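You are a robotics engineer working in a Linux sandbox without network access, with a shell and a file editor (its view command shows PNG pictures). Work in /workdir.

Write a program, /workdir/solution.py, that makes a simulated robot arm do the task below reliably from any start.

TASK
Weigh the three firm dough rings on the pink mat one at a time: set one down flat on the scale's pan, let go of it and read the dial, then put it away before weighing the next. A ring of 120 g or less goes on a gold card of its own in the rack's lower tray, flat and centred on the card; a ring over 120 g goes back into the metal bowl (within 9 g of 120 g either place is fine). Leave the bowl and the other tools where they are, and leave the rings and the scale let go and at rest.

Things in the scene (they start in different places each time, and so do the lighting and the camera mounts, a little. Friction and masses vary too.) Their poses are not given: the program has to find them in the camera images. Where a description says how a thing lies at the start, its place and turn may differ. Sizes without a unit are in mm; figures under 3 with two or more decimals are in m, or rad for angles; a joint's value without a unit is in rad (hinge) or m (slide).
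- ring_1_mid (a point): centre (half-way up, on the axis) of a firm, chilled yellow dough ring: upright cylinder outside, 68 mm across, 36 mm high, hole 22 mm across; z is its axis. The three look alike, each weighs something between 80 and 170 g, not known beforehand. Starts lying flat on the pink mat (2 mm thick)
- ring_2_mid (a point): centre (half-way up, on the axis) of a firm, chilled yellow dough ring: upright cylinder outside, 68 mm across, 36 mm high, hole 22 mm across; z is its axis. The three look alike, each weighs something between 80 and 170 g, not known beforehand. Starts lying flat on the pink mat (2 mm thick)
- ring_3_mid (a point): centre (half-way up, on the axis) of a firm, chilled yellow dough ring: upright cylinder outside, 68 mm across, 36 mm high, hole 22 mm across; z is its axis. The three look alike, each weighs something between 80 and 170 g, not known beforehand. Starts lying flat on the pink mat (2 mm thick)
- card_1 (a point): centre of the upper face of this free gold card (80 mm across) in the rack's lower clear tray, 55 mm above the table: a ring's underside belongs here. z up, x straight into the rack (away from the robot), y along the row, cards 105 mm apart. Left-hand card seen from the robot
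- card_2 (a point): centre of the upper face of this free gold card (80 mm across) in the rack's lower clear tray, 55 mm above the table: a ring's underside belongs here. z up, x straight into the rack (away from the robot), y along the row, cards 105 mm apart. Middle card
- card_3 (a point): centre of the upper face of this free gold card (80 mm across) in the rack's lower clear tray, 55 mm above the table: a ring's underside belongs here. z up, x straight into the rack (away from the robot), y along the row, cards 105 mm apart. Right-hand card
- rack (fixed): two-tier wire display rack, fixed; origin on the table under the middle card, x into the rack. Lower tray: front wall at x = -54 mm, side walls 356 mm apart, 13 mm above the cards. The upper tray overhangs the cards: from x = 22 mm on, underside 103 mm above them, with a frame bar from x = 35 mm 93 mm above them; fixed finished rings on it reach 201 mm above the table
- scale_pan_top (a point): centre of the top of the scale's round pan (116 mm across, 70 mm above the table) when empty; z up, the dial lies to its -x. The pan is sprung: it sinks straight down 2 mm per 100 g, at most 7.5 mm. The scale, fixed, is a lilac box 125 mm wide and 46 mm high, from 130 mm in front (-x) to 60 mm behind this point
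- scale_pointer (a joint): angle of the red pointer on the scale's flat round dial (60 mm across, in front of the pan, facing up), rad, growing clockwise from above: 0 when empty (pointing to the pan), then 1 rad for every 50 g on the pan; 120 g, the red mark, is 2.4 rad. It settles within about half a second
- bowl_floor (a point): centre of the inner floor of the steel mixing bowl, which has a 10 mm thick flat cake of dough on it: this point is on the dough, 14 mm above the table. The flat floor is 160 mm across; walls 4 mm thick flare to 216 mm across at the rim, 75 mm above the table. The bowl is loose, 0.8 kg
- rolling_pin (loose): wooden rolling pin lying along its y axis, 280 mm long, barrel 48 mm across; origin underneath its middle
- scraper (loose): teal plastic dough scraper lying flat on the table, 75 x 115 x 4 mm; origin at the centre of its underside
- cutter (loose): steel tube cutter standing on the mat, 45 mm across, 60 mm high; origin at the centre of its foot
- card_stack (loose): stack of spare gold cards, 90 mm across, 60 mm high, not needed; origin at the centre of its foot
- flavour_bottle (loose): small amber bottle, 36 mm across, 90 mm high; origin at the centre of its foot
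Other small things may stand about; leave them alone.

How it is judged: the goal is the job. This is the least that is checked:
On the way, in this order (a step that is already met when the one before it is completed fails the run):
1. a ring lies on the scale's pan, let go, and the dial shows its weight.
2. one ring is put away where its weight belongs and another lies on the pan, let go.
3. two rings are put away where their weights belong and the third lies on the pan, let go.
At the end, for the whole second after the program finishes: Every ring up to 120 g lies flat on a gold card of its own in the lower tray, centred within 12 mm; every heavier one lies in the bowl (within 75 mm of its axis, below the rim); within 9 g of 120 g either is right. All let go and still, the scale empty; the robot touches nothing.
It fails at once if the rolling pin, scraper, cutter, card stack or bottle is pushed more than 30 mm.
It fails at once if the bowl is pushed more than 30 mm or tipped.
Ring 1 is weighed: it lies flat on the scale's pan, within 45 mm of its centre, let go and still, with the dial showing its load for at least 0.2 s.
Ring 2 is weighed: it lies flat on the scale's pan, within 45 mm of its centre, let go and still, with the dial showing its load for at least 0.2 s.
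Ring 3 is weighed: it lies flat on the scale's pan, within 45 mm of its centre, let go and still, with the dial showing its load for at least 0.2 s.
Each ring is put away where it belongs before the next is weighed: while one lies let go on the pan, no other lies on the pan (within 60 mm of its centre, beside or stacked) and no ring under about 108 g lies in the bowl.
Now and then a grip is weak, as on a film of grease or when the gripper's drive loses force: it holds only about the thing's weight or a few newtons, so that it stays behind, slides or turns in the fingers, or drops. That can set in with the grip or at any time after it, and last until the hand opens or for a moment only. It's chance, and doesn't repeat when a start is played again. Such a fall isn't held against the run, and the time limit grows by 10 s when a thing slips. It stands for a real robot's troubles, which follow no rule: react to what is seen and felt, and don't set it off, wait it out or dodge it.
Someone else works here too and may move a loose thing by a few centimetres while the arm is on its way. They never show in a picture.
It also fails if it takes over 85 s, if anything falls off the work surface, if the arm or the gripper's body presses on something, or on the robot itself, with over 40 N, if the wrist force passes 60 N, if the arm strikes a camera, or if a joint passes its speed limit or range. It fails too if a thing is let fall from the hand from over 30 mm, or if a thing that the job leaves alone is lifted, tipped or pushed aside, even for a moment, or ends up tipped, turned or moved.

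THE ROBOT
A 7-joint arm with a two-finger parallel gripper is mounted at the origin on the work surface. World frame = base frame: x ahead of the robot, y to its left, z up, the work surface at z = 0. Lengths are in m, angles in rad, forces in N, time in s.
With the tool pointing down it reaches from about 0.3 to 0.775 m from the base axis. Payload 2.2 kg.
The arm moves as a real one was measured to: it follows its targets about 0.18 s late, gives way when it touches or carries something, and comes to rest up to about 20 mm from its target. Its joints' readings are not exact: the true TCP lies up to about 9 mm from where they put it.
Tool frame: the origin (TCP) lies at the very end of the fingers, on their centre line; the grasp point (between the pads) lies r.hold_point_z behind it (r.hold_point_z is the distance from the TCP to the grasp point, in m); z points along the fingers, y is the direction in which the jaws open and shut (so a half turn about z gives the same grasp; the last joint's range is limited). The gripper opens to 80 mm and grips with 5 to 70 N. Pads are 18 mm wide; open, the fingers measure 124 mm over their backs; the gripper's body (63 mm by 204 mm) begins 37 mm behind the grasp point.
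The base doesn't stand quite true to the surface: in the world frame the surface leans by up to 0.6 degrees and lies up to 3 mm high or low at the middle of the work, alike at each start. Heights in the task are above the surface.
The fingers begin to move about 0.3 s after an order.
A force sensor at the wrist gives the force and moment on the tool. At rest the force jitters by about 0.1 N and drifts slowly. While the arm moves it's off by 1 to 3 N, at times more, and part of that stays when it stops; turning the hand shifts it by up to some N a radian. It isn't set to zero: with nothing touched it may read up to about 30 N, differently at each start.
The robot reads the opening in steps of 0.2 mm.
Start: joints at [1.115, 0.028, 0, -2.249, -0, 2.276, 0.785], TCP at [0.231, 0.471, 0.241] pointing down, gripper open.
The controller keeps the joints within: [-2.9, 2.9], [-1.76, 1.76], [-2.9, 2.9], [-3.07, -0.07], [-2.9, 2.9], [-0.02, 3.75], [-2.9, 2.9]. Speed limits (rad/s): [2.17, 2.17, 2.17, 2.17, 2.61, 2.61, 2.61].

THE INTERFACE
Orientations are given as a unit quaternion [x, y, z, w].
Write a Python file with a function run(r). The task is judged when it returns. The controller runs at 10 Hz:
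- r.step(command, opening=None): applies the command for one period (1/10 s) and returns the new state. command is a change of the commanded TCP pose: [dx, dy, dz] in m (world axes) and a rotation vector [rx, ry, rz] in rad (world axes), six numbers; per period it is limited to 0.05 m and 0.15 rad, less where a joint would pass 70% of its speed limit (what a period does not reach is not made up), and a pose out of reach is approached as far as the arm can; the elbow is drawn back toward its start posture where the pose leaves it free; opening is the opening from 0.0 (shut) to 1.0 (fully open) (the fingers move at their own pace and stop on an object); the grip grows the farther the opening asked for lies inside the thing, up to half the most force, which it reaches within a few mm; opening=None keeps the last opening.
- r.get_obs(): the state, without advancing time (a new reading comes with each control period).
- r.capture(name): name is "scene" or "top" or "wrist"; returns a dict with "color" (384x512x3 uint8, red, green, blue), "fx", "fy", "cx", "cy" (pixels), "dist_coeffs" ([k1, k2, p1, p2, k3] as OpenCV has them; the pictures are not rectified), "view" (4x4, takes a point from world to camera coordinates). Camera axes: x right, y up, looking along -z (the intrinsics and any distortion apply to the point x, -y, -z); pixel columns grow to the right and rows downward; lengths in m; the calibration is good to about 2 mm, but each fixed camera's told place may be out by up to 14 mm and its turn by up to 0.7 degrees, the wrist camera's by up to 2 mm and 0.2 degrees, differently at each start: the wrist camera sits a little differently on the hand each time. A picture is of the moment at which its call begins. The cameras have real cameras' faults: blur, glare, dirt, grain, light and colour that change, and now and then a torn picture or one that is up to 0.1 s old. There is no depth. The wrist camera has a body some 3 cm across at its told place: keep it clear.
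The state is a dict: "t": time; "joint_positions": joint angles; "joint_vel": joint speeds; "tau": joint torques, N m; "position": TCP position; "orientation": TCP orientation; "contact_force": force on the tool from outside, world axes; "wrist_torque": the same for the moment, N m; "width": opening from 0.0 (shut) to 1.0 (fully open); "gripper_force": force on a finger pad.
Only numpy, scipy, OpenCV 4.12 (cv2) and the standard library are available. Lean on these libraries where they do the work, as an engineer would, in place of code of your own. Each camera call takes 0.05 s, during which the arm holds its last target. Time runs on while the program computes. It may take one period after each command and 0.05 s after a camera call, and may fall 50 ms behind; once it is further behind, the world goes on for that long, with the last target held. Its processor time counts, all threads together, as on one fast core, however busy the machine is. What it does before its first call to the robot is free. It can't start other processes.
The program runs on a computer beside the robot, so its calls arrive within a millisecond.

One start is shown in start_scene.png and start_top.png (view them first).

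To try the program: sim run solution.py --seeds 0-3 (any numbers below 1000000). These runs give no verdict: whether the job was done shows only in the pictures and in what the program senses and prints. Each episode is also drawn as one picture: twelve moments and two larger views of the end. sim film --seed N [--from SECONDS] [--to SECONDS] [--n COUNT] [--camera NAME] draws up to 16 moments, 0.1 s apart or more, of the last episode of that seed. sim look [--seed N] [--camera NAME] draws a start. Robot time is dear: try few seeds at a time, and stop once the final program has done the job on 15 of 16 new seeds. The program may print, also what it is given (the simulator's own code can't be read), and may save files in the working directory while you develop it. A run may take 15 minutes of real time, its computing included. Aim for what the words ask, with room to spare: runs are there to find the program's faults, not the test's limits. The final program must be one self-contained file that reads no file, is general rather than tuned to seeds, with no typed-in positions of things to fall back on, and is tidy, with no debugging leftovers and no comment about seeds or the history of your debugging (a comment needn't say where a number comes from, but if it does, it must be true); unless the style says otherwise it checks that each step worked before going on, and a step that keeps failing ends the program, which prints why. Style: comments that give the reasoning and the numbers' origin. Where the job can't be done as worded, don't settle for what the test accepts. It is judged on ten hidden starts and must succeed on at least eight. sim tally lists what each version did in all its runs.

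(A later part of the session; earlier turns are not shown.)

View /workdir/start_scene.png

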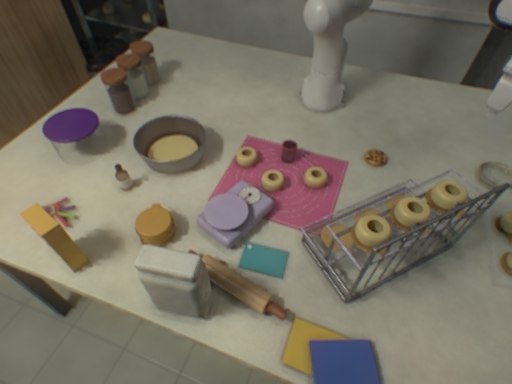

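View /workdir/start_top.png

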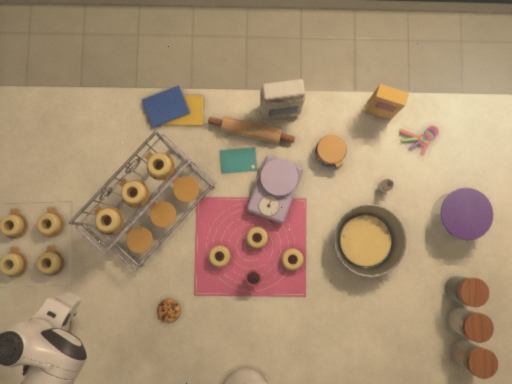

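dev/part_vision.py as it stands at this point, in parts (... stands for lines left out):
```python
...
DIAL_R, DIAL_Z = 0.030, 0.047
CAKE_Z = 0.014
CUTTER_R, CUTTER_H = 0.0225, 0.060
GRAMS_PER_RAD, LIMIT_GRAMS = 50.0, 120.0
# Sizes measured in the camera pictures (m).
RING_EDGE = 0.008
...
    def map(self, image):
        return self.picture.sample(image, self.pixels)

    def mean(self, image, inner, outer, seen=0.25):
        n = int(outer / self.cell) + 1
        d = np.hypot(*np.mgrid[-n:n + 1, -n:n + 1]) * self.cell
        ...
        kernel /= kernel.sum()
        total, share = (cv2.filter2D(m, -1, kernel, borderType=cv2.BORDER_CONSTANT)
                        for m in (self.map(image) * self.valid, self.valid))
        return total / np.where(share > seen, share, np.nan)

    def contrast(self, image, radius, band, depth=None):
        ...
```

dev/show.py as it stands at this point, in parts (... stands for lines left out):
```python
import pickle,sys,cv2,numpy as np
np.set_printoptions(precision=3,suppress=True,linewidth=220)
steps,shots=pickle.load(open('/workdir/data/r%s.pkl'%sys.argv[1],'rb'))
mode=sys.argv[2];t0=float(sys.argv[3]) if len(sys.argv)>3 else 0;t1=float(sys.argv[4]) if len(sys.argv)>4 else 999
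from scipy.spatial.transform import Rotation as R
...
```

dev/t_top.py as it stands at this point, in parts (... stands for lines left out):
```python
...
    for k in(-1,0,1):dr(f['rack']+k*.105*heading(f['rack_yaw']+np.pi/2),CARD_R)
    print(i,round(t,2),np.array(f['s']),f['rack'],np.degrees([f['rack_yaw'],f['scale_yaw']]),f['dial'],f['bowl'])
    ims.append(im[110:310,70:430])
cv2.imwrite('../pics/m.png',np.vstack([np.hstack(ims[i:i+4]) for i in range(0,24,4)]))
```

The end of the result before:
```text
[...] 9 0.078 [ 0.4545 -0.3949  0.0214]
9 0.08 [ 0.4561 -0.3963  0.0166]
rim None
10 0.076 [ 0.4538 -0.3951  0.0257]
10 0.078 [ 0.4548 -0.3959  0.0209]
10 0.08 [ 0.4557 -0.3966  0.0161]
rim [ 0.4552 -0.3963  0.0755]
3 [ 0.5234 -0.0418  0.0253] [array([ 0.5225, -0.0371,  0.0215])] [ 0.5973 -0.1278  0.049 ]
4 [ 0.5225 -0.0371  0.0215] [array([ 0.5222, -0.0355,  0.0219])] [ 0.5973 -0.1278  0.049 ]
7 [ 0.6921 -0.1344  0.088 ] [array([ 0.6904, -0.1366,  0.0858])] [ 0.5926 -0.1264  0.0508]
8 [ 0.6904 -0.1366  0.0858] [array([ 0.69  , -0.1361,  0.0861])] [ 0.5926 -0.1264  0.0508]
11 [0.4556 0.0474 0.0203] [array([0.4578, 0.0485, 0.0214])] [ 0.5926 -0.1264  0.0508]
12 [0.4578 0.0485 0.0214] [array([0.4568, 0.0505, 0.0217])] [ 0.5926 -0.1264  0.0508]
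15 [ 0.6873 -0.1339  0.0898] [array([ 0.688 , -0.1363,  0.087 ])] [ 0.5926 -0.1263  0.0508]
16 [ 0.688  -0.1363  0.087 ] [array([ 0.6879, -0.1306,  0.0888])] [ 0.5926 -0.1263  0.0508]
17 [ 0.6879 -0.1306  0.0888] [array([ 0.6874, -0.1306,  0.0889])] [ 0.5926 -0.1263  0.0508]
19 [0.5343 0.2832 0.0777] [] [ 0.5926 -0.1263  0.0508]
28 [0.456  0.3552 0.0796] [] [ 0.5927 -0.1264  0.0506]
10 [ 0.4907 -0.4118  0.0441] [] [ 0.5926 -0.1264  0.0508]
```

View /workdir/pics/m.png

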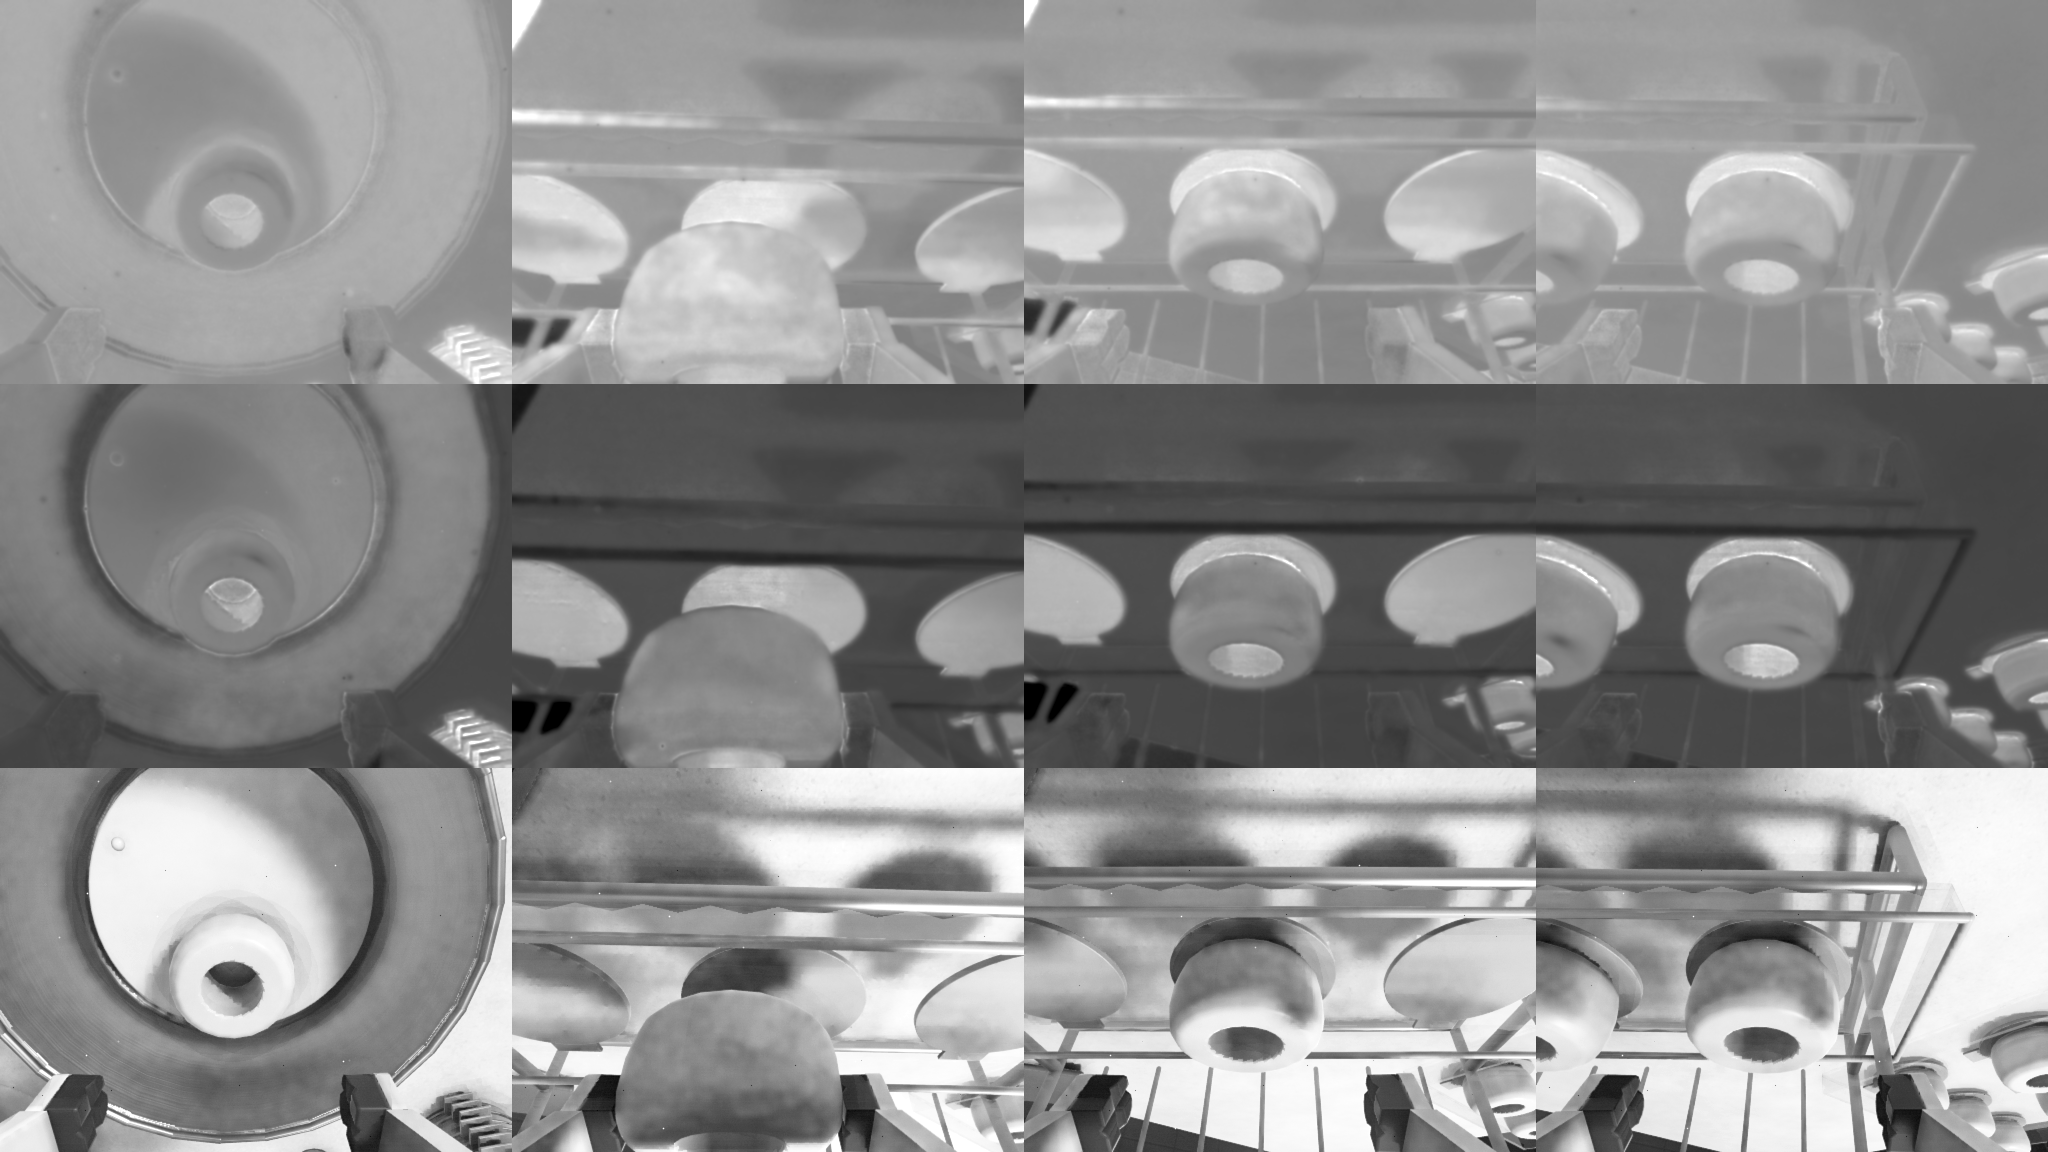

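```bash
cd /workdir; python3 - <<'E'
s=open('solution.py').read()
def rep(a,b):
    global s
    assert s.count(a)==1,(s.count(a),a);s=s.replace(a,b)
rep("CAKE_Z, BOWL_R, BOWL_H = 0.014, 0.108, 0.075","CAKE_R, CAKE_Z, BOWL_R, BOWL_H = 0.080, 0.014, 0.108, 0.075")
rep("CAKE_R = 0.076          # the dough on the bowl's floor\n","")
rep("DIAL_Z = 0.049 ","HOLE_R = 0.016          # the hole as it looks in a ring's face\nDIAL_Z = 0.049 ")
rep("GRAMS_PER_RAD, LIMIT_GRAMS, PAN_SINK_PER_GRAM = 50.0, 120.0, 0.00002","GRAMS_PER_RAD, LIMIT_GRAMS = 50.0, 120.0")
rep("""by 20 mm.
CARRY_Z = BOWL_H + 0.020""","""even if the arm
# sags or the ring slides a centimetre.
CARRY_Z = BOWL_H + 0.027""")
rep("MOST_LEFT = np.radians(22)\n","""MOST_LEFT = np.radians(22)
# A ring further than this from its card's centre is set right (12 mm is allowed).
CENTRED = 0.008
MOST_SETBACKS = 6       # per ring
""")
# ---- fitting
a=s.index("def fit_outline(");b=s.index("def find_cutter(")
s=s[:a]+'''def match_outline(picture, image, outline, start, slack, weakest, reach):
    """Lay a thing's outline on the edges of `image` (high inside, low outside).

    The thing's known size gives its distance.  `slack` is, for each number of the pose, the
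    departure from `start` that costs as much as one pixel; 0 holds it fixed.  Returns the pose and
    the share of the outline in view that lies on an edge.
    """
    start, slack = np.asarray(start, float), np.asarray(slack, float)
    free = np.diag(slack)[slack > 0]
    x = np.zeros(len(free))
    scale = picture.focal / np.linalg.norm(start[:3] - picture.eye)
    for span in (reach, 0.6 * reach, 0.003, 0.002):
        pose = start + x @ free
        points, normals = outline(picture, pose)
        edges, good, seen = trace(picture, image, picture.project(placed(points, pose)), normals,
                                  max(3, round(span * scale)), weakest)
        if good.sum() < 12:
            return start, 0.0

        def misses(x):
            pixels = picture.project(placed(points[good], start + x @ free))
            return ((pixels - edges[good]) * normals[good]).sum(axis=1)

        x = least_squares(lambda x: np.r_[misses(x), x], x, loss="cauchy",
                          f_scale=max(1.0, 0.25 * span * scale), max_nfev=8).x
    hits = (np.abs(misses(x)) < max(1.5, 0.001 * scale)).sum()
    return start + x @ free, hits / max(seen.sum(), 20)


def fit_outline(*arguments, agreement=0.55):
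    """The matched pose, or None if too little of the outline is found."""
    pose, share = match_outline(*arguments)
    return pose if share >= agreement else None


def without_gold(picture, ring):
    """Yellowness with the cards, which are yellower still than this ring, painted out."""
    dough = np.median(picture.sample(picture.yellow, picture.project(0.7 * RING_SKIN[None] + ring)))
    gold = cv2.dilate((picture.yellow > dough + 0.15).astype(np.uint8), np.ones((3, 3)))
    # The opening removes the thin blurred band between a card and the table.
    image = cv2.morphologyEx(np.where(gold, dough - 0.3, picture.yellow), cv2.MORPH_OPEN, np.ones((7, 7)))
    return np.maximum(image, dough - 0.3)


def find_rings(picture, centre, within, count=1, image=None):
    """Centres of up to `count` rings that lie flat within this distance, nearest first."""
    image = picture.yellow if image is None else image
    plan = Plan(picture, centre, within + 0.05)
    score = plan.contrast(image, RING_R + 0.002, 0.018, 0.010)
    fits = (fit_outline(picture, image, ring_outline, place, (0.02, 0.02, 0.005), 0.06, 0.008)
            for place in plan.peaks(score, count, 0.05, 0.08, within))
    return sorted((fit for fit in fits if fit is not None), key=lambda fit: apart(fit, centre))


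def hole_contrast(picture, pose):
    """How much darker than the ring's near face the place of its hole is."""
    sides = (side * UP * RING_H / 2 for side in (1, -1))
    face = min(sides, key=lambda side: np.linalg.norm(placed(side, pose) - picture.eye))
    inner, outer = (np.median(picture.sample(picture.light, picture.project(placed(circle(r) + face, pose))[None]))
                    for r in (HOLE_R - 0.004, HOLE_R + 0.005))
    return outer - inner


def fit_fallen(picture, image, place):
    """(centre, tilt as a rotation vector) of a ring that may lie any way up, or None."""
    def merit(match):
        return match[1] + np.clip(hole_contrast(picture, match[0]), -0.1, 0.15)

    flat = match_outline(picture, image, ring_outline, place, (0.03, 0.03, 0.02), 0.06, 0.012)
    if merit(flat) > 1.0:
        return flat[0], np.zeros(3)
    starts = [np.r_[flat[0][:2], place[2], tilt * heading(axis)] for tilt, turn in ((0.7, 2), (1.57, 1))
              for axis in np.arange(0, turn * np.pi - 0.01, np.pi / 3)]
    tilted = max((match_outline(picture, image, ring_outline, start, (0.03, 0.03, 0.02, 0.5, 0.5, 0), 0.06, 0.012)
                  for start in starts), key=merit)
    # A tilted ring has more freedom to fit, so it has to fit clearly better.
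    if merit(tilted) > max(merit(flat) + 0.1, 0.75):
        return tilted[0][:3], tilted[0][3:]
    return (flat[0], np.zeros(3)) if merit(flat) > 0.75 else None


def find_card(picture, card, rack_yaw):
    """A card from its near edge alone; its height is known, so it may only move sideways."""
    plan = Plan(picture, card, 0.08)
    place, _ = plan.peak(plan.contrast(picture.yellow, CARD_R, 0.008, 0.008, seen=0.15), 0.025)
    wall_top = box((TRAY_FRONT - 0.005, TRAY_FRONT + 0.002), (-0.06, 0.06), (0.011, 0.016))
    picture.hide(placed(wall_top, np.r_[place, 0, 0, rack_yaw]))
    return fit_outline(picture, picture.yellow, disc_outline(CARD_R), place, (0.02, 0.02, 0.001), 0.06, 0.006)


def find_bowl(picture, bowl):
    """The dough on the bowl's floor, which is lighter and yellower than the steel round it."""
    image = picture.light + picture.yellow
    plan = Plan(picture, bowl, 0.17)
    place, _ = plan.peak(plan.contrast(image, CAKE_R, 0.012, 0.006), 0.07)
    return fit_outline(picture, image, disc_outline(CAKE_R), place, (0.02, 0.02, 0.002), 0.1, 0.005, agreement=0.4)


'''+s[b:]
rep("def mean(self, image, inner, outer):","def mean(self, image, inner, outer, seen=0.25):")
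rep("share > 0.25, share","share > seen, share")
rep("def contrast(self, image, radius, inside, outside):","def contrast(self, image, radius, inside, outside, seen=0.25):")
rep("return self.mean(image, radius - inside, radius) - self.mean(image, radius, radius + outside)","return self.mean(image, radius - inside, radius, seen) - self.mean(image, radius, radius + outside, seen)")
a=s.index("# --------------------------------------------------------------------------------------- arm")
s=s[:a]+'''# --------------------------------------------------------------------------------------- arm

class Arm:
    """Moves the grasp point.  A pose is (x, y, z, yaw, lean).

    The arm follows its commands 1.8 periods late.  What the measured pose lacks beyond that (joint
    friction, load, motion lost at a speed limit) is kept as a bias and added to the commands.
    """
    # Per period; these keep the joints below the speed at which the controller drops motion.
    SPEED, TURN, TIP = 0.032, 0.125, 0.06
    KNOCK = 12.0    # N of sudden force: far above the sensor's 1 to 3 N error, far below 40 N

    def __init__(self, robot):
        self.robot = robot
        self.state = robot.get_obs()
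        tcp, turn = self.measured()
        self.pose = np.r_[self.point, bearing(-turn.apply([1, 0, 0])), 0.0]
        self.sent = deque([(tcp, turn)] * 3, maxlen=3)
        self.bias, self.turn_bias = np.zeros(3), np.zeros(3)
        self.opening = 1.0
        self.holding = False
        self.trail = deque([self.point] * 4, maxlen=4)      # the last few grasp points

    def measured(self):
        return np.array(self.state["position"]), Rotation.from_quat(self.state["orientation"])

    @property
    def point(self):
        tcp, turn = self.measured()
        return tcp - turn.apply(UP) * self.robot.hold_point_z

    @property
    def force(self):
        return np.array(self.state["contact_force"])

    @property
    def gap(self):
        return self.state["width"] * JAW_SPAN

    def tick(self, pose=None, gain=0.25):
        """One period toward the pose; `gain` is how fast the bias is learnt."""
        if pose is not None:
            self.pose = np.array(pose, float)
        turn = attitude(*self.pose[3:])
        tcp = self.pose[:3] + turn.apply(UP) * self.robot.hold_point_z + self.bias
        turn = Rotation.from_rotvec(self.turn_bias) * turn
        last_tcp, last_turn = self.sent[-1]
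        self.state = self.robot.step(np.r_[tcp - last_tcp, (turn * last_turn.inv()).as_rotvec()], self.opening)
        self.sent.append((tcp, turn))
        self.trail.append(self.point)
        tcp, turn = self.measured()
        self.bias += gain * (0.8 * self.sent[0][0] + 0.2 * self.sent[1][0] - tcp - self.bias)
        # The wrist joints stick by about a degree; chasing that would only stir the position.
        lack = (self.sent[0][1] * turn.inv()).as_rotvec() - self.turn_bias
        self.turn_bias += 0.5 * gain * (lack - np.clip(lack, -0.015, 0.015))
        if self.holding and self.gap < 2 * RING_R - 0.008:
            self.holding = False
            raise Slip(self.trail[-2])

    def move(self, *poses, speed=SPEED, blend=4, knock=KNOCK):
        """Through the poses, corners rounded over `blend` periods; backs off if it hits something."""
        corners = np.array([self.pose, *poses])
        legs = np.diff(corners, axis=0)
        periods = np.max([np.linalg.norm(legs[:, :3], axis=1) / speed, np.abs(legs[:, 3]) / self.TURN,
                          np.abs(legs[:, 4]) / self.TIP], axis=0) + 1e-6
        times = np.r_[0, np.cumsum(periods)]
        ticks = np.arange(2 - blend, np.ceil(times[-1]) + blend)
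        path = np.array([np.convolve(np.interp(ticks, times, column), np.ones(blend) / blend, "valid")
                         for column in corners.T]).T
        done, zero = [self.pose], self.force
        for pose in path:
            # At speed the lag is less well known, so less of the error is put down to bias.
            self.tick(pose, gain=0.15 if speed > 0.012 else 0.3)
            done.append(pose)
            if np.linalg.norm(self.force - zero) > knock:
                for earlier in done[-3:-7:-1] or done[:1]:
                    self.tick(earlier, gain=0)
                raise Setback("the hand met something")
            # The sensor's zero wanders as the hand turns.
            zero += 0.1 * (self.force - zero)

    def settle(self, across=0.012, along=0.012, periods=10):
        """Wait until the arm is still and this near its pose, across the jaws and otherwise."""
        for n in range(periods):
            error = np.abs(local(self.point, self.pose[:3], self.pose[3]))
            near = (error < (along, across, along)).all()
            if n >= 2 and near and np.linalg.norm(self.trail[-1] - self.trail[-2]) < 0.002:
                return
            self.tick(gain=0.15 if near or n < 2 else 0.6)

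    def wait(self, periods):
        for _ in range(periods):
            self.tick(gain=0)

    def grip(self):
        """Close on a ring.  The fingers start 0.3 s late, by when the arm has caught up."""
        self.opening, zero = 0.6, self.force[2]     # 20 mm inside the ring gives the full grip
        for n in range(12):
            before = self.gap
            self.tick(gain=0.3 if n < 3 else 0)
            if self.force[2] - zero > 8 and self.gap > JAW_SPAN - 0.002:
                raise Setback("a finger came down on something")
            if n > 3 and abs(self.gap - before) < 0.0005 and self.gap < JAW_SPAN - 0.002:
                break
        if not -0.005 < self.gap - 2 * RING_R < 0.008:
            raise Setback(f"the fingers closed to {1000 * self.gap:.0f} mm, not on a ring")
        self.holding = True

    def release(self):
        self.holding, self.opening = False, 1.0
        for _ in range(12):
            if self.gap > JAW_SPAN - 0.006:
                return
            self.wait(1)

    def set_down(self, pose, overrun):
        """Sink until the held ring is felt to rest, which should be at the pose or a little below."""
        zero = self.force[2]
        while self.point[2] > pose[2] - overrun and self.pose[2] > pose[2] - overrun - 0.015:
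            self.tick(np.r_[pose[:2], self.pose[2] - 0.0035, pose[3:]], gain=0.25 * (self.pose[2] > pose[2]))
            # A ring weighs at most 1.7 N, so this much means that it is pressed on its support.
            if self.force[2] - zero > 2.3:
                self.pose[2] = self.point[2]
                return
        self.pose[2] = self.point[2]
        raise Setback("nothing was felt under the ring")

    def look(self):
        """A wrist picture with the fingers masked out."""
        picture = Picture(self.robot.capture("wrist"))
        tcp, turn = self.measured()
        for side in (-1, 1):
            inner = self.gap / 2 - 0.002
            finger = np.vstack([box((-0.011, 0.011), (side * inner, side * (inner + 0.019)), (0.002,)),
                                box((-0.014, 0.014), (side * inner, side * (inner + 0.032)), (-0.045,))])
            picture.hide(tcp + turn.apply(finger))
        return picture

    def see(self, find, what, tries=4):
        """Repeat `find(picture)` until it succeeds, since a picture may be torn or blurred."""
        for _ in range(tries):
            found = find(self.look())
            if found is not None:
                return found
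            self.wait(1)
        raise Setback(f"{what} is not to be seen")


# --------------------------------------------------------------------------------------- job

def pose_at(point, yaw, lean=0.0, z=None):
    return np.r_[point[:2], point[2] if z is None else z, yaw, lean]


def reachable(yaw, point):
    return min(yaw, bearing(point) + MOST_LEFT)


class Job:
    def __init__(self, robot):
        self.arm = Arm(robot)
        for _ in range(6):
            layout = survey(Picture(robot.capture("top")))
            if layout is not None:
                break
        else:
            raise GiveUp("the top camera does not show three rings, scale, bowl and cards")
        self.waiting, self.bowl, self.dial, self.scale_yaw, self.rack, self.rack_yaw = layout
        self.cutter = None
        self.free_cards = [0, 1, -1]    # steps to the left of the middle card
        self.in_bowl = 0
        self.setbacks = 0
        # The ring being handled:
        self.ring = None                # its centre, as last seen
        self.tilt = np.zeros(3)         # rotation vector from lying flat
        self.home = None                # where it lay on the mat
        self.hang = None                # the grasp point from its underside, in the hand's level frame
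        self.grams = None

    def say(self, text):
        print(f"{self.arm.state['t']:5.1f} s  {text}")

    def setback(self, reason):
        self.say(reason)
        self.setbacks += 1
        if self.setbacks > MOST_SETBACKS:
            raise GiveUp(f"too many setbacks, the last being: {reason}")

    # Places

    @property
    def pan(self):
        return self.dial + DIAL_TO_PAN * heading(self.scale_yaw) + UP * (PAN_Z - DIAL_Z)

    @property
    def pan_yaw(self):
        return reachable(self.scale_yaw, self.pan)

    def card(self, index=None):
        """Centre of a card; by default of the next free one."""
        index = self.free_cards[0] if index is None else index
        return self.rack + index * CARD_PITCH * heading(self.rack_yaw + np.pi / 2)

    @property
    def card_yaw(self):
        """Square to the rack, less up to 5 degrees if that spares joint 7."""
        return max(reachable(self.rack_yaw, self.card()), self.rack_yaw - np.radians(5))

    def at_rack(self, point, margin=0.0):
        x, y, _ = local(point, self.rack, self.rack_yaw)
        return x > TRAY_FRONT - margin and abs(y) < TRAY_HALF + margin

    def before_rack(self, point):
        """The nearest place from which the hand can rise and turn clear of the upper tray."""
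        depth = local(point, self.rack, self.rack_yaw)[0] + 0.09
        return point - depth * heading(self.rack_yaw) if self.at_rack(point, 0.036) else point

    @property
    def flat(self):
        return np.linalg.norm(self.tilt) < 0.2

    @property
    def light(self):
        return self.grams is not None and self.grams <= LIMIT_GRAMS

    @property
    def heavy(self):
        return self.grams is not None and self.grams > LIMIT_GRAMS

    # Looking round

    def measure_rack(self):
        """The cards can only be seen whole while the hand is empty, so they are measured first."""
        spot = self.rack - (0.07 + 0.01 * self.setbacks) * heading(self.rack_yaw)
        self.arm.move(pose_at(spot, reachable(self.rack_yaw, spot), z=0.24))
        self.arm.settle(0.02, 0.02)

        def find(picture):
            plan = Plan(picture, self.rack, 0.11)
            place, _ = plan.peak(plan.contrast(picture.yellow, CARD_R, 0.02, 0.01), 0.05)
            row = disc_outline(CARD_R, [(0, k * CARD_PITCH, 0) for k in (-1, 0, 1)])
            return fit_outline(picture, picture.yellow, row, np.r_[place, 0, 0, self.rack_yaw],
                               (0.02, 0.02, 0.005, 0, 0, 0.05), 0.06, 0.008, agreement=0.4)

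        fit = self.arm.see(find, "the row of cards")
        self.rack, self.rack_yaw = fit[:3], fit[5]

    def measure_mat(self):
        """Find the rings and the cutter; the rings also show how far out the top camera is."""
        centre = np.mean(self.waiting, axis=0)
        yaw = bearing(centre)
        self.arm.move(pose_at(centre - 0.06 * heading(yaw), yaw - 0.2 * self.setbacks, z=0.24))
        self.arm.settle(0.02, 0.02)

        def find(picture):
            rings = find_rings(picture, centre, 0.18, 3)
            self.cutter = find_cutter(picture, centre, 0.22)
            return rings if len(rings) == 3 else None

        rings = self.arm.see(find, "one of the rings")
        shifts = [min(rings, key=lambda ring: apart(ring, old)) - old for old in self.waiting]
        shift = at_height(np.median(shifts, axis=0), 0)
        self.waiting, self.dial, self.bowl = rings, self.dial + shift, self.bowl + shift

    def dough(self, picture, ring):
        """The image in which this ring's outline shows."""
        return without_gold(picture, ring) if self.at_rack(ring, 0.05) else picture.yellow

    def sight_ring(self, within):
        """Update the ring's place: it may have been moved, and it reads differently from here."""
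        def find(picture):
            image = self.dough(picture, self.ring)
            if not self.flat:
                fit = fit_outline(picture, image, ring_outline, np.r_[self.ring, self.tilt],
                                  (0.02, 0.02, 0.005, 0.05, 0.05, 0), 0.06, 0.010, agreement=0.45)
                return None if fit is None else fit[:3]
            rings = find_rings(picture, self.ring, within, 1 + (within > 0.05), image)
            return next((ring for ring in rings
                         if all(apart(ring, other) > apart(ring, self.ring) for other in self.waiting)), None)

        self.ring = self.arm.see(find, "the ring")

    def sight_neighbours(self):
        picture = self.arm.look()
        for i, other in enumerate(self.waiting):
            found = [ring for ring in find_rings(picture, other, 0.05) if apart(ring, self.ring) > RING_R]
            self.waiting[i] = found[0] if found else other
        cutter = find_cutter(picture, self.ring, 0.16)
        self.cutter = self.cutter if cutter is None else cutter

    # Picking up

    def room(self, ring, yaw):
        """The least gap between the open upright hand at this ring and the things round it."""
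        things = [circle(RING_R) + other + UP * RING_H / 2 for other in self.waiting if other is not ring]
        things.append(circle(PAN_R) + self.pan)
        things.append(circle(BOWL_R, 96) + at_height(self.bowl, BOWL_H))
        if self.cutter is not None:
            things.append(circle(CUTTER_R + 0.002) + self.cutter)
        for origin, turn, xs, half, z in (
                (self.pan, self.scale_yaw, (SCALE_FRONT, SCALE_BACK), SCALE_HALF, SCALE_H),
                (self.rack, self.rack_yaw, (TRAY_FRONT - 0.005, 0.06), TRAY_HALF + 0.005, CARD_Z + 0.013)):
            top = box(np.linspace(*xs, 12), np.linspace(-half, half, 24), (0,))
            things.append(placed(top, np.r_[origin[:2], z, 0, 0, turn]))
        points = np.vstack(things)
        gaps = np.full(np.shape(yaw), np.inf)
        x, y, z = (points - ring - UP * (GRIP_UPRIGHT - RING_H / 2)).T
        cos, sin = np.cos(yaw)[..., None], np.sin(yaw)[..., None]
        for (half_x, half_y), bottom in (((0.012, FINGERS_HALF), -0.009), (BODY_HALF, BODY_BEHIND)):
            outside = np.broadcast_arrays(abs(x * cos + y * sin) - half_x, abs(y * cos - x * sin) - half_y, bottom - z)
            gaps = np.minimum(gaps, np.linalg.norm(np.maximum(outside, 0), axis=0).min(axis=-1))
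        return gaps

    def best_grasp(self, ring):
        """(room, yaw): up to 20 mm of room counts, then the least turning of the hand."""
        turns = np.arange(MOST_LEFT, MOST_LEFT - np.pi, -np.radians(5))
        room = np.minimum(self.room(ring, bearing(ring) + turns), 0.020)
        best = np.argmax(room - 0.003 * np.abs(turns))
        return room[best], bearing(ring) + turns[best]

    def grasp(self, yaw, lean):
        """From a place where the ring is in view: aim from just above it, close in and grip."""
        arm = self.arm
        rise = UP * ((GRIP_LEANING if lean or not self.flat else GRIP_UPRIGHT) - RING_H / 2)
        # This far back the fingertips are a centimetre above the ring, also if it stands on edge.
        back = -((0.040 if lean else 0.030) if self.flat else 0.052) * attitude(yaw, lean).apply(UP)
        for _ in range(3):
            arm.move(pose_at(self.ring + rise + back, yaw, lean), speed=0.022, blend=3)
            arm.settle()
            aim = self.ring
            self.sight_ring(0.045)
            if np.linalg.norm(self.ring - aim) < 0.012:
                break
        else:
            raise Setback("the ring does not stay in one place")
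        # The open jaws leave 6 mm on each side of the ring, and the pads reach 9 mm fore and aft.
        miss = np.abs(local(self.ring + rise + back, arm.point, yaw))
        if miss[1] > 0.003 or miss[0] > 0.007:
            arm.tick(pose_at(self.ring + rise + back, yaw, lean))
            arm.settle(0.0025, 0.006)
        arm.move(pose_at(self.ring + rise + 0.7 * back, yaw, lean), pose_at(self.ring + rise, yaw, lean),
                 speed=0.007, blend=2, knock=7)
        arm.grip()
        # Closing centres the ring between the jaws.
        self.hang = local(arm.point, self.ring - UP * RING_H / 2, yaw) * (1, 0, 1)

    def pick_upright(self):
        arm = self.arm
        height = max(0.125, self.ring[2] + 0.07)
        if self.flat:
            _, yaw = self.best_grasp(self.ring)
        else:
            # The jaws have to lie along the ring's one level diameter.
            most = bearing(self.ring) + MOST_LEFT
            yaw = most - (most - bearing(self.tilt) - np.pi / 2) % np.pi
        arm.move(pose_at(self.ring, yaw, z=height))
        arm.settle(0.02, 0.02)
        self.sight_ring(0.07)
        if self.flat:
            self.sight_neighbours()
            room, better = self.best_grasp(self.ring)
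            if self.room(self.ring, np.array(yaw)) < min(room, 0.012) - 0.002:
                yaw = better
                arm.move(pose_at(self.ring, yaw, z=height))
        if self.home is None:
            self.home = self.ring
        self.grasp(yaw, 0.0)

    # Carrying

    def carrying(self, underside, yaw, z=None):
        """The hand's pose that puts the held ring's underside at this place."""
        underside = underside if z is None else at_height(underside, z)
        return pose_at(underside + local(self.hang, 0, -yaw), yaw, self.arm.pose[4])

    def held_centre(self):
        return self.arm.point - local(self.hang, 0, -self.arm.pose[3]) + UP * RING_H / 2

    def lifted(self):
        """Poses that take the held ring up to carrying height, out of the rack if it is in it."""
        pose = self.arm.pose
        if self.at_rack(pose[:3], 0.02):
            z = self.rack[2] + 0.027 + self.hang[2]
            return [pose_at(pose[:3] - 0.010 * heading(pose[3]), *pose[3:], z=z),
                    pose_at(self.before_rack(pose[:3]), *pose[3:], z=z + 0.02)]
        return [pose_at(pose, *pose[3:], z=max(pose[2], CARRY_Z + self.hang[2]))]

    def check_hold(self):
        """Look whether the ring has slid or turned in the fingers, and allow for it."""
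        expected = self.held_centre()

        def find(picture):
            return fit_outline(picture, self.dough(picture, expected), ring_outline, expected,
                               (0.004, 0.004, 0.004), 0.06, 0.016, agreement=0.6)

        try:
            slide = local(self.arm.see(find, "the held ring", 2), expected, self.arm.pose[3]) * (1, 0, 1)
        except Setback:
            if not self.arm.holding:
                raise
            # A turned ring reaches lower by at most its radius less half its height.
            self.hang[2] = GRIP_UPRIGHT + RING_R - RING_H / 2
            return False
        self.say(f"slide {np.round(1000 * slide, 1)}")
        if np.linalg.norm(slide) > 0.004:
            self.hang -= slide
        return True

    def see_past_ring(self, find, what):
        def masked(picture):
            picture.hide(1.1 * RING_SKIN + self.held_centre())
            return find(picture)

        return self.arm.see(masked, what)

    def put_down(self, place, yaw, overrun):
        self.arm.set_down(self.carrying(place, yaw), overrun)
        self.say(f"touch {1000 * (self.arm.point[2] - self.hang[2] - place[2]):.1f}")
        self.ring, self.tilt = self.held_centre(), np.zeros(3)
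        self.arm.release()

    # Weighing

    def put_on_pan(self):
        arm, yaw = self.arm, self.pan_yaw
        arm.move(*self.lifted(), self.carrying(self.pan, yaw, CARRY_Z), self.carrying(self.pan + 0.016 * UP, yaw))
        arm.settle()
        self.put_down(self.pan, yaw, 0.020)
        self.ring[2] = self.pan[2] + RING_H / 2

    def weigh(self):
        """Back off to where dial and ring are both in view and read until the pointer stands still."""
        arm, yaw = self.arm, self.pan_yaw
        # A second try looks from a little higher, in case dirt or glare hid the dial.
        spot = self.pan - 0.032 * heading(yaw) + (0.075 + 0.025 * (self.setbacks % 2)) * UP
        arm.move(pose_at(spot, yaw), speed=0.022, blend=3)
        arm.settle()
        last = None
        for _ in range(10):
            grams, self.dial, self.scale_yaw = arm.see(
                lambda picture: read_dial(picture, self.dial, self.scale_yaw), "the dial")
            if last is not None and abs(grams - last) < 1.5:
                break
            last = grams
            arm.wait(2)
        else:
            raise Setback("the pointer does not come to rest")
        self.sight_ring(0.05)
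        # Rings weigh 80 to 170 g; anything else means that the ring is not wholly on the pan.
        if not 72 < grams < 178 or not self.on_pan():
            raise Setback(f"the ring does not lie properly on the pan (dial: {grams:.0f} g)")
        self.grams = grams
        self.say(f"the ring weighs {grams:.0f} g")

    def on_pan(self):
        return self.flat and apart(self.ring, self.pan) < 0.035

    # Putting away

    def put_on_card(self):
        """Returns whether the ring ends centred on the card."""
        arm, yaw = self.arm, self.card_yaw
        into = heading(yaw)
        if not self.at_rack(arm.point) or apart(arm.point, self.card()) > 0.035:
            arm.move(*self.lifted(), self.carrying(self.card() - 0.08 * into, yaw, CARRY_Z))
            arm.settle(0.02, 0.02)
            if not self.check_hold():
                self.setback("the ring has turned in the fingers; it is gripped afresh on the pan")
                self.put_on_pan()
                return False
            arm.move(self.carrying(self.card() - 0.04 * into + 0.030 * UP, yaw), self.over_card(),
                     speed=0.017, blend=3, knock=8)
        else:
            arm.move(self.over_card(), speed=0.01, blend=2, knock=8)
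        arm.settle()
        card = self.see_past_ring(lambda picture: find_card(picture, self.card(), self.rack_yaw), "the card")
        self.say(f"card shift {np.round(1000 * local(card, self.card(), yaw), 1)}")
        self.rack += card - self.card()
        arm.move(self.carrying(card + 0.011 * UP, yaw), speed=0.008, blend=2, knock=7)
        arm.settle(0.002, 0.003, 8)
        self.put_down(card, yaw, 0.010)
        self.ring[2] = card[2] + RING_H / 2
        arm.move(pose_at(arm.pose[:3] - 0.05 * attitude(yaw, LEAN).apply(UP), yaw, LEAN), speed=0.017, blend=3, knock=8)
        arm.settle()
        return self.centred_on_card()

    def over_card(self):
        """The ring above the 13 mm front wall and short of the card, which shows the card's near
        edge and keeps the body clear of the upper tray while the hand is high."""
        return self.carrying(self.card() - 0.012 * heading(self.card_yaw) + 0.025 * UP, self.card_yaw)

    def centred_on_card(self):
        self.sight_ring(0.03)

        def find(picture):
            picture.hide(1.05 * RING_SKIN + self.ring)
            return find_card(picture, self.card(), self.rack_yaw)

        # Seen from the same place, ring and card share the arm's errors.  If the ring hides the
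        # card's edge, the card's last measured place serves.
        card = find(self.arm.look())
        card = self.card() if card is None else card
        miss = apart(self.ring, card)
        self.say(f"the ring lies {1000 * miss:.0f} mm from its card's centre {np.round(1000 * local(self.ring, card, self.rack_yaw), 1)} {np.round(1000 * local(card, self.card(), self.rack_yaw), 1)}")
        if miss > CENTRED:
            self.setback("that is too far; it is set right")
        return miss <= CENTRED

    def put_in_bowl(self):
        arm = self.arm
        # Three places 120 degrees apart and 42 mm from the axis hold three rings side by side.
        # With the jaws along the wall the fingers stay clear of it and of the other rings.
        yaw = bearing(self.bowl) + np.radians((15, -45, -105))[self.in_bowl]
        side = 0.042 * heading(yaw) * (1, -1, 1)[self.in_bowl]
        arm.move(*self.lifted(), self.carrying(self.bowl, yaw, CARRY_Z + 0.015 * (self.setbacks % 2)))
        arm.settle(0.02, 0.02)
        self.bowl = self.see_past_ring(lambda picture: find_bowl(picture, self.bowl), "the bowl")
        place = self.bowl + side
        arm.move(self.carrying(place, yaw, 0.08), self.carrying(place + 0.016 * UP, yaw), speed=0.018, blend=3, knock=7)
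        arm.settle(0.004, 0.004, 6)
        # Held until it is felt on the floor, the ring is in the bowl for certain.
        self.put_down(place, yaw, 0.012)
        arm.move(pose_at(arm.pose, yaw, z=0.115), speed=0.025, blend=2)
        self.say("the ring is in the bowl")

    # Recovering

    def withdraw(self):
        """Open the hand and take it up to where it can move freely."""
        arm = self.arm
        arm.release()
        point, (yaw, lean) = arm.point, arm.pose[3:]
        if self.at_rack(point, 0.036):
            up = point - max(0.0, self.rack[2] + 0.065 - point[2]) * attitude(yaw, lean).apply(UP)
            out = self.before_rack(up)
            arm.move(pose_at(up, yaw, lean), pose_at(out, yaw, lean / 2, z=max(out[2], 0.135)), speed=0.025, blend=3)
        elif point[2] < 0.12:
            arm.move(pose_at(point, yaw, lean, z=0.13), speed=0.025, blend=2)

    def search(self, near):
        """Find the ring after a slip or a failed step, first near that place, then round about."""
        arm = self.arm
        self.withdraw()
        arm.release()
        radial, across = heading(bearing(near)), heading(bearing(near) + np.pi / 2)
        for offset, height in ((0, 0.20), (-0.1 * radial, 0.32), (0.2 * across, 0.32), (-0.2 * across, 0.32)):
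            centre = at_height(near + offset, 0.04)
            spot = self.before_rack(centre - 0.02 * radial)
            yaw = reachable(self.rack_yaw, spot) if self.at_rack(centre, 0.036) else bearing(spot)
            arm.move(pose_at(spot, yaw, z=height))
            arm.settle(0.02, 0.02)
            found = self.stray_ring(arm.look(), centre, height)
            if found is not None:
                self.ring, self.tilt = found
                self.say(f"the ring is found again, tilted by {np.degrees(np.linalg.norm(self.tilt)):.0f} degrees {self.ring}")
                return
        raise Setback("the ring is not found")

    def stray_ring(self, picture, centre, within):
        """A ring in view that is neither waiting on the mat nor already put away."""
        known = [self.card(k) + UP * RING_H / 2 for k in (0, 1, -1) if k not in self.free_cards]
        for other in known + self.waiting:
            for ring in find_rings(picture, other, 0.015, image=self.dough(picture, other)):
                picture.hide(1.05 * RING_SKIN + ring)
        upper_tray = box((0.02, 0.15), (-TRAY_HALF, TRAY_HALF), (0.10, 0.15))
        picture.hide(placed(upper_tray, np.r_[self.rack, 0, 0, self.rack_yaw]))
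        picture.hide(circle(CAKE_R + 0.01) + self.bowl)
        # Taking away redness leaves out wood and gold.
        pale = picture.yellow - np.clip(picture.red - np.median(picture.red), 0, None)
        plan = Plan(picture, centre, within + 0.05, 0.003)
        for place in plan.peaks(plan.contrast(pale, RING_R - 0.002, 0.025, 0.018, seen=0.4), 4, 0.05, 0.08, within):
            found = fit_fallen(picture, self.dough(picture, place), place)
            if found is not None and -0.005 < found[0][2] < 0.12:
                return found
        return None

    def lay_flat(self):
        """Take a ring that was gripped on edge back to its place on the mat and tip it over."""
        arm = self.arm
        yaw = arm.pose[3]
        # Let go at less than atan(68 / 36) = 62 degrees, a ring falls on its face.  Leaning the
        # hand toward its camera turns the ring by as much, and lifts the camera out of harm's way.
        self.hang[2] += RING_R - RING_H / 2 + 0.003
        pitch = wrap(2 * self.tilt @ heading(yaw + np.pi / 2)) / 2
        _, clear = self.best_grasp(self.home)
        place = self.home - UP * RING_H / 2
        lean = 0.0 if abs(pitch) < 0.8 else (0.5 if 0 < pitch < 1.25 else -0.75)
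        above, low = self.carrying(place, clear, CARRY_Z), self.carrying(place + 0.012 * UP, clear)
        above[4] = low[4] = lean
        arm.move(*self.lifted(), above, low)
        arm.settle()
        self.put_down(place, clear, 0.025)
        self.ring = self.home
        self.withdraw()

    # The whole job

    def next_step(self):
        """Take the step that the ring's state calls for.  Returns True once it is put away."""
        arm = self.arm
        if arm.holding:
            leaning = arm.pose[4] > LEAN / 2
            if self.light and leaning:
                if self.put_on_card():
                    self.withdraw()
                    self.free_cards.pop(0)
                    return True
            elif self.heavy:
                self.put_in_bowl()
                self.in_bowl += 1
                return True
            elif np.linalg.norm(self.tilt) > 0.5:
                self.lay_flat()
            else:
                self.put_on_pan()
        elif self.on_pan():
            if self.grams is None:
                self.weigh()
            else:
                self.rise_over_pan()
            self.grasp(self.pan_yaw, LEAN if self.light else 0.0)
        elif self.at_rack(self.ring, 0.01):
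            if not self.at_rack(arm.point):
                arm.move(pose_at(self.before_rack(self.ring), self.card_yaw, LEAN, z=self.ring[2] + 0.06))
            self.grasp(self.card_yaw, LEAN)
        else:
            self.pick_upright()
        return False

    def rise_over_pan(self):
        self.arm.move(pose_at(self.ring, self.pan_yaw, self.arm.pose[4], z=self.ring[2] + 0.055), blend=2)

    def handle(self, ring):
        self.ring, self.tilt, self.home, self.grams, self.setbacks = ring, np.zeros(3), None, None, 0
        lost_near = None
        while True:
            try:
                if lost_near is not None:
                    if self.heavy and apart(lost_near, self.bowl) < BOWL_R and self.fell_in_bowl():
                        self.in_bowl += 1
                        return
                    self.search(lost_near)
                    lost_near = None
                if self.next_step():
                    return
            except Slip as slip:
                self.setback(slip)
                lost_near = slip.place
            except Setback as reason:
                self.setback(reason)
                if not self.arm.holding and lost_near is None:
                    lost_near = self.ring

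    def fell_in_bowl(self):
        """Whether the bowl holds one ring more than was put there, by the count of dark holes."""
        arm = self.arm
        self.withdraw()
        arm.move(pose_at(self.bowl, bearing(self.bowl), z=0.17))
        arm.settle(0.02, 0.02)
        picture = arm.look()
        bowl = find_bowl(picture, self.bowl)
        self.bowl = self.bowl if bowl is None else bowl
        plan = Plan(picture, self.bowl + UP * RING_H, 0.11)
        holes = plan.peaks(plan.contrast(picture.yellow - picture.light, HOLE_R, HOLE_R, 0.008), 3, 0.04, 0.25, 0.065)
        self.say(f"rings seen in the bowl: {len(holes)}")
        return len(holes) > self.in_bowl

    def run(self):
        for measure in (self.measure_rack, self.measure_mat):
            self.setbacks = 0
            while True:
                try:
                    measure()
                    break
                except Setback as reason:
                    self.setback(reason)
        while self.waiting:
            easiest = np.argmax([self.best_grasp(ring)[0] for ring in self.waiting])
            self.handle(self.waiting.pop(easiest))
        self.arm.settle()
        self.say("all three rings are weighed and put away")


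def run(r):
    try:
        Job(r).run()
    except GiveUp as reason:
        print(f"Stopped: {reason}")
'''
rep('''class GiveUp(Exception):''','''class Slip(Setback):
    """The ring left the fingers when the hand was at `place`."""

    def __init__(self, place):
        super().__init__("the ring slipped from the fingers")
        self.place = place


class GiveUp(Exception):''')
open('solution.py','w').write(s)
E
cd dev; cat > off.py <<'E'
import sys;sys.path.insert(0,'/workdir')
from solution import *
import solution as S,pickle,time
np.set_printoptions(precision=4,suppress=True,linewidth=200)
def load(n): return pickle.load(open('/workdir/data/r%s.pkl'%n,'rb'))
def job_at(steps,shot):
    n,c,o,names,st=shot
    class Rb:
        hold_point_z=.0088
        def get_obs(s):return o
        def capture(s,n):return c
        def step(s,*a):return o
    j=Job.__new__(Job);j.tilt=np.zeros(3);j.setbacks=0;j.__dict__.update({k:(v.copy() if hasattr(v,'copy') else v) for k,v in st.items()});j.arm=Arm(Rb())
    j.arm.pose=min(steps,key=lambda s:abs(s[0]['t']-o['t']))[1].copy();j.arm.holding=o['width']<.9
    return j
E
cat > t3.py <<'E'
from off import *
steps,shots=load(229772);ims=[]
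for i in (18,27):
    j=job_at(steps,shots[i]);print(j.check_hold());print(j.see_past_ring(lambda p:find_card(p,j.card(),j.rack_yaw),'c')-j.card())
    p=j.arm.look();ims.append(np.clip(60+200*without_gold(p,j.held_centre()),0,255)*(.6+.4*p.valid))
j=job_at(steps,shots[9]);print(j.check_hold())
for i in (19,28):
    j=job_at(steps,shots[i]);j.rack+=at_height(j.ring-j.card(),0);t=time.time();print(j.centred_on_card(),time.time()-t)
    p=j.arm.look();ims.append(np.clip(60+200*without_gold(p,j.ring),0,255)*(.6+.4*p.valid))
    print(j.stray_ring(p,at_height(j.ring,.04),.2))
j=job_at(steps,shots[10]);j.bowl[2]=.014;print(j.fell_in_bowl())
for i in (2,3,7,11,20):
    j=job_at(steps,shots[i]);t=time.time();print(i,j.stray_ring(j.arm.look(),at_height(j.arm.point,.04),.2),time.time()-t)
t=time.time();print(j.best_grasp(j.ring),j.room(j.ring,np.array(.1)),time.time()-t)
cv2.imwrite('../pics/m.png',np.hstack(ims).astype(np.uint8))
E
python3 t3.py
```

View /workdir/pics/m.png

```text
 39.9 s  slide [ 0.3 -0.  -2.4]
True
[-0.0048  0.0096 -0.0023]
 61.0 s  slide [-0.5 -0.  -1.9]
True
[-0.0058  0.0103 -0.0001]
False
 43.0 s  the ring lies 3 mm from its card's centre [ 2.4 -2.1 18.5] [ 0.1 -0.4 -2.8]
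True 0.03621268272399902
(array([0.5387, 0.284 , 0.077 ]), array([ 0.0316, -0.0444,  0.    ]))
 64.2 s  the ring lies 4 mm from its card's centre [ 2.5 -2.7 17. ] [-0.7  0.7 -0. ]
True 0.032764434814453125
(array([0.4599, 0.3571, 0.0762]), array([0.1146, 0.0601, 0.    ]))
 22.2 s  rings seen in the bowl: 2
True
2 None 0.523273229598999
3 (array([ 0.5225, -0.0371,  0.0216]), array([0., 0., 0.])) 0.05475258827209473
7 (array([ 0.6906, -0.1366,  0.0856]), array([0., 0., 0.])) 0.15651345252990723
11 (array([0.4578, 0.0485, 0.0215]), array([0., 0., 0.])) 0.04042220115661621
20 (array([ 0.4313, -0.0996,  0.0212]), array([0., 0., 0.])) 0.030355453491210938
(np.float64(0.02), np.float64(-0.19323785210230687)) 0.005762995623157907 0.0018253326416015625
```

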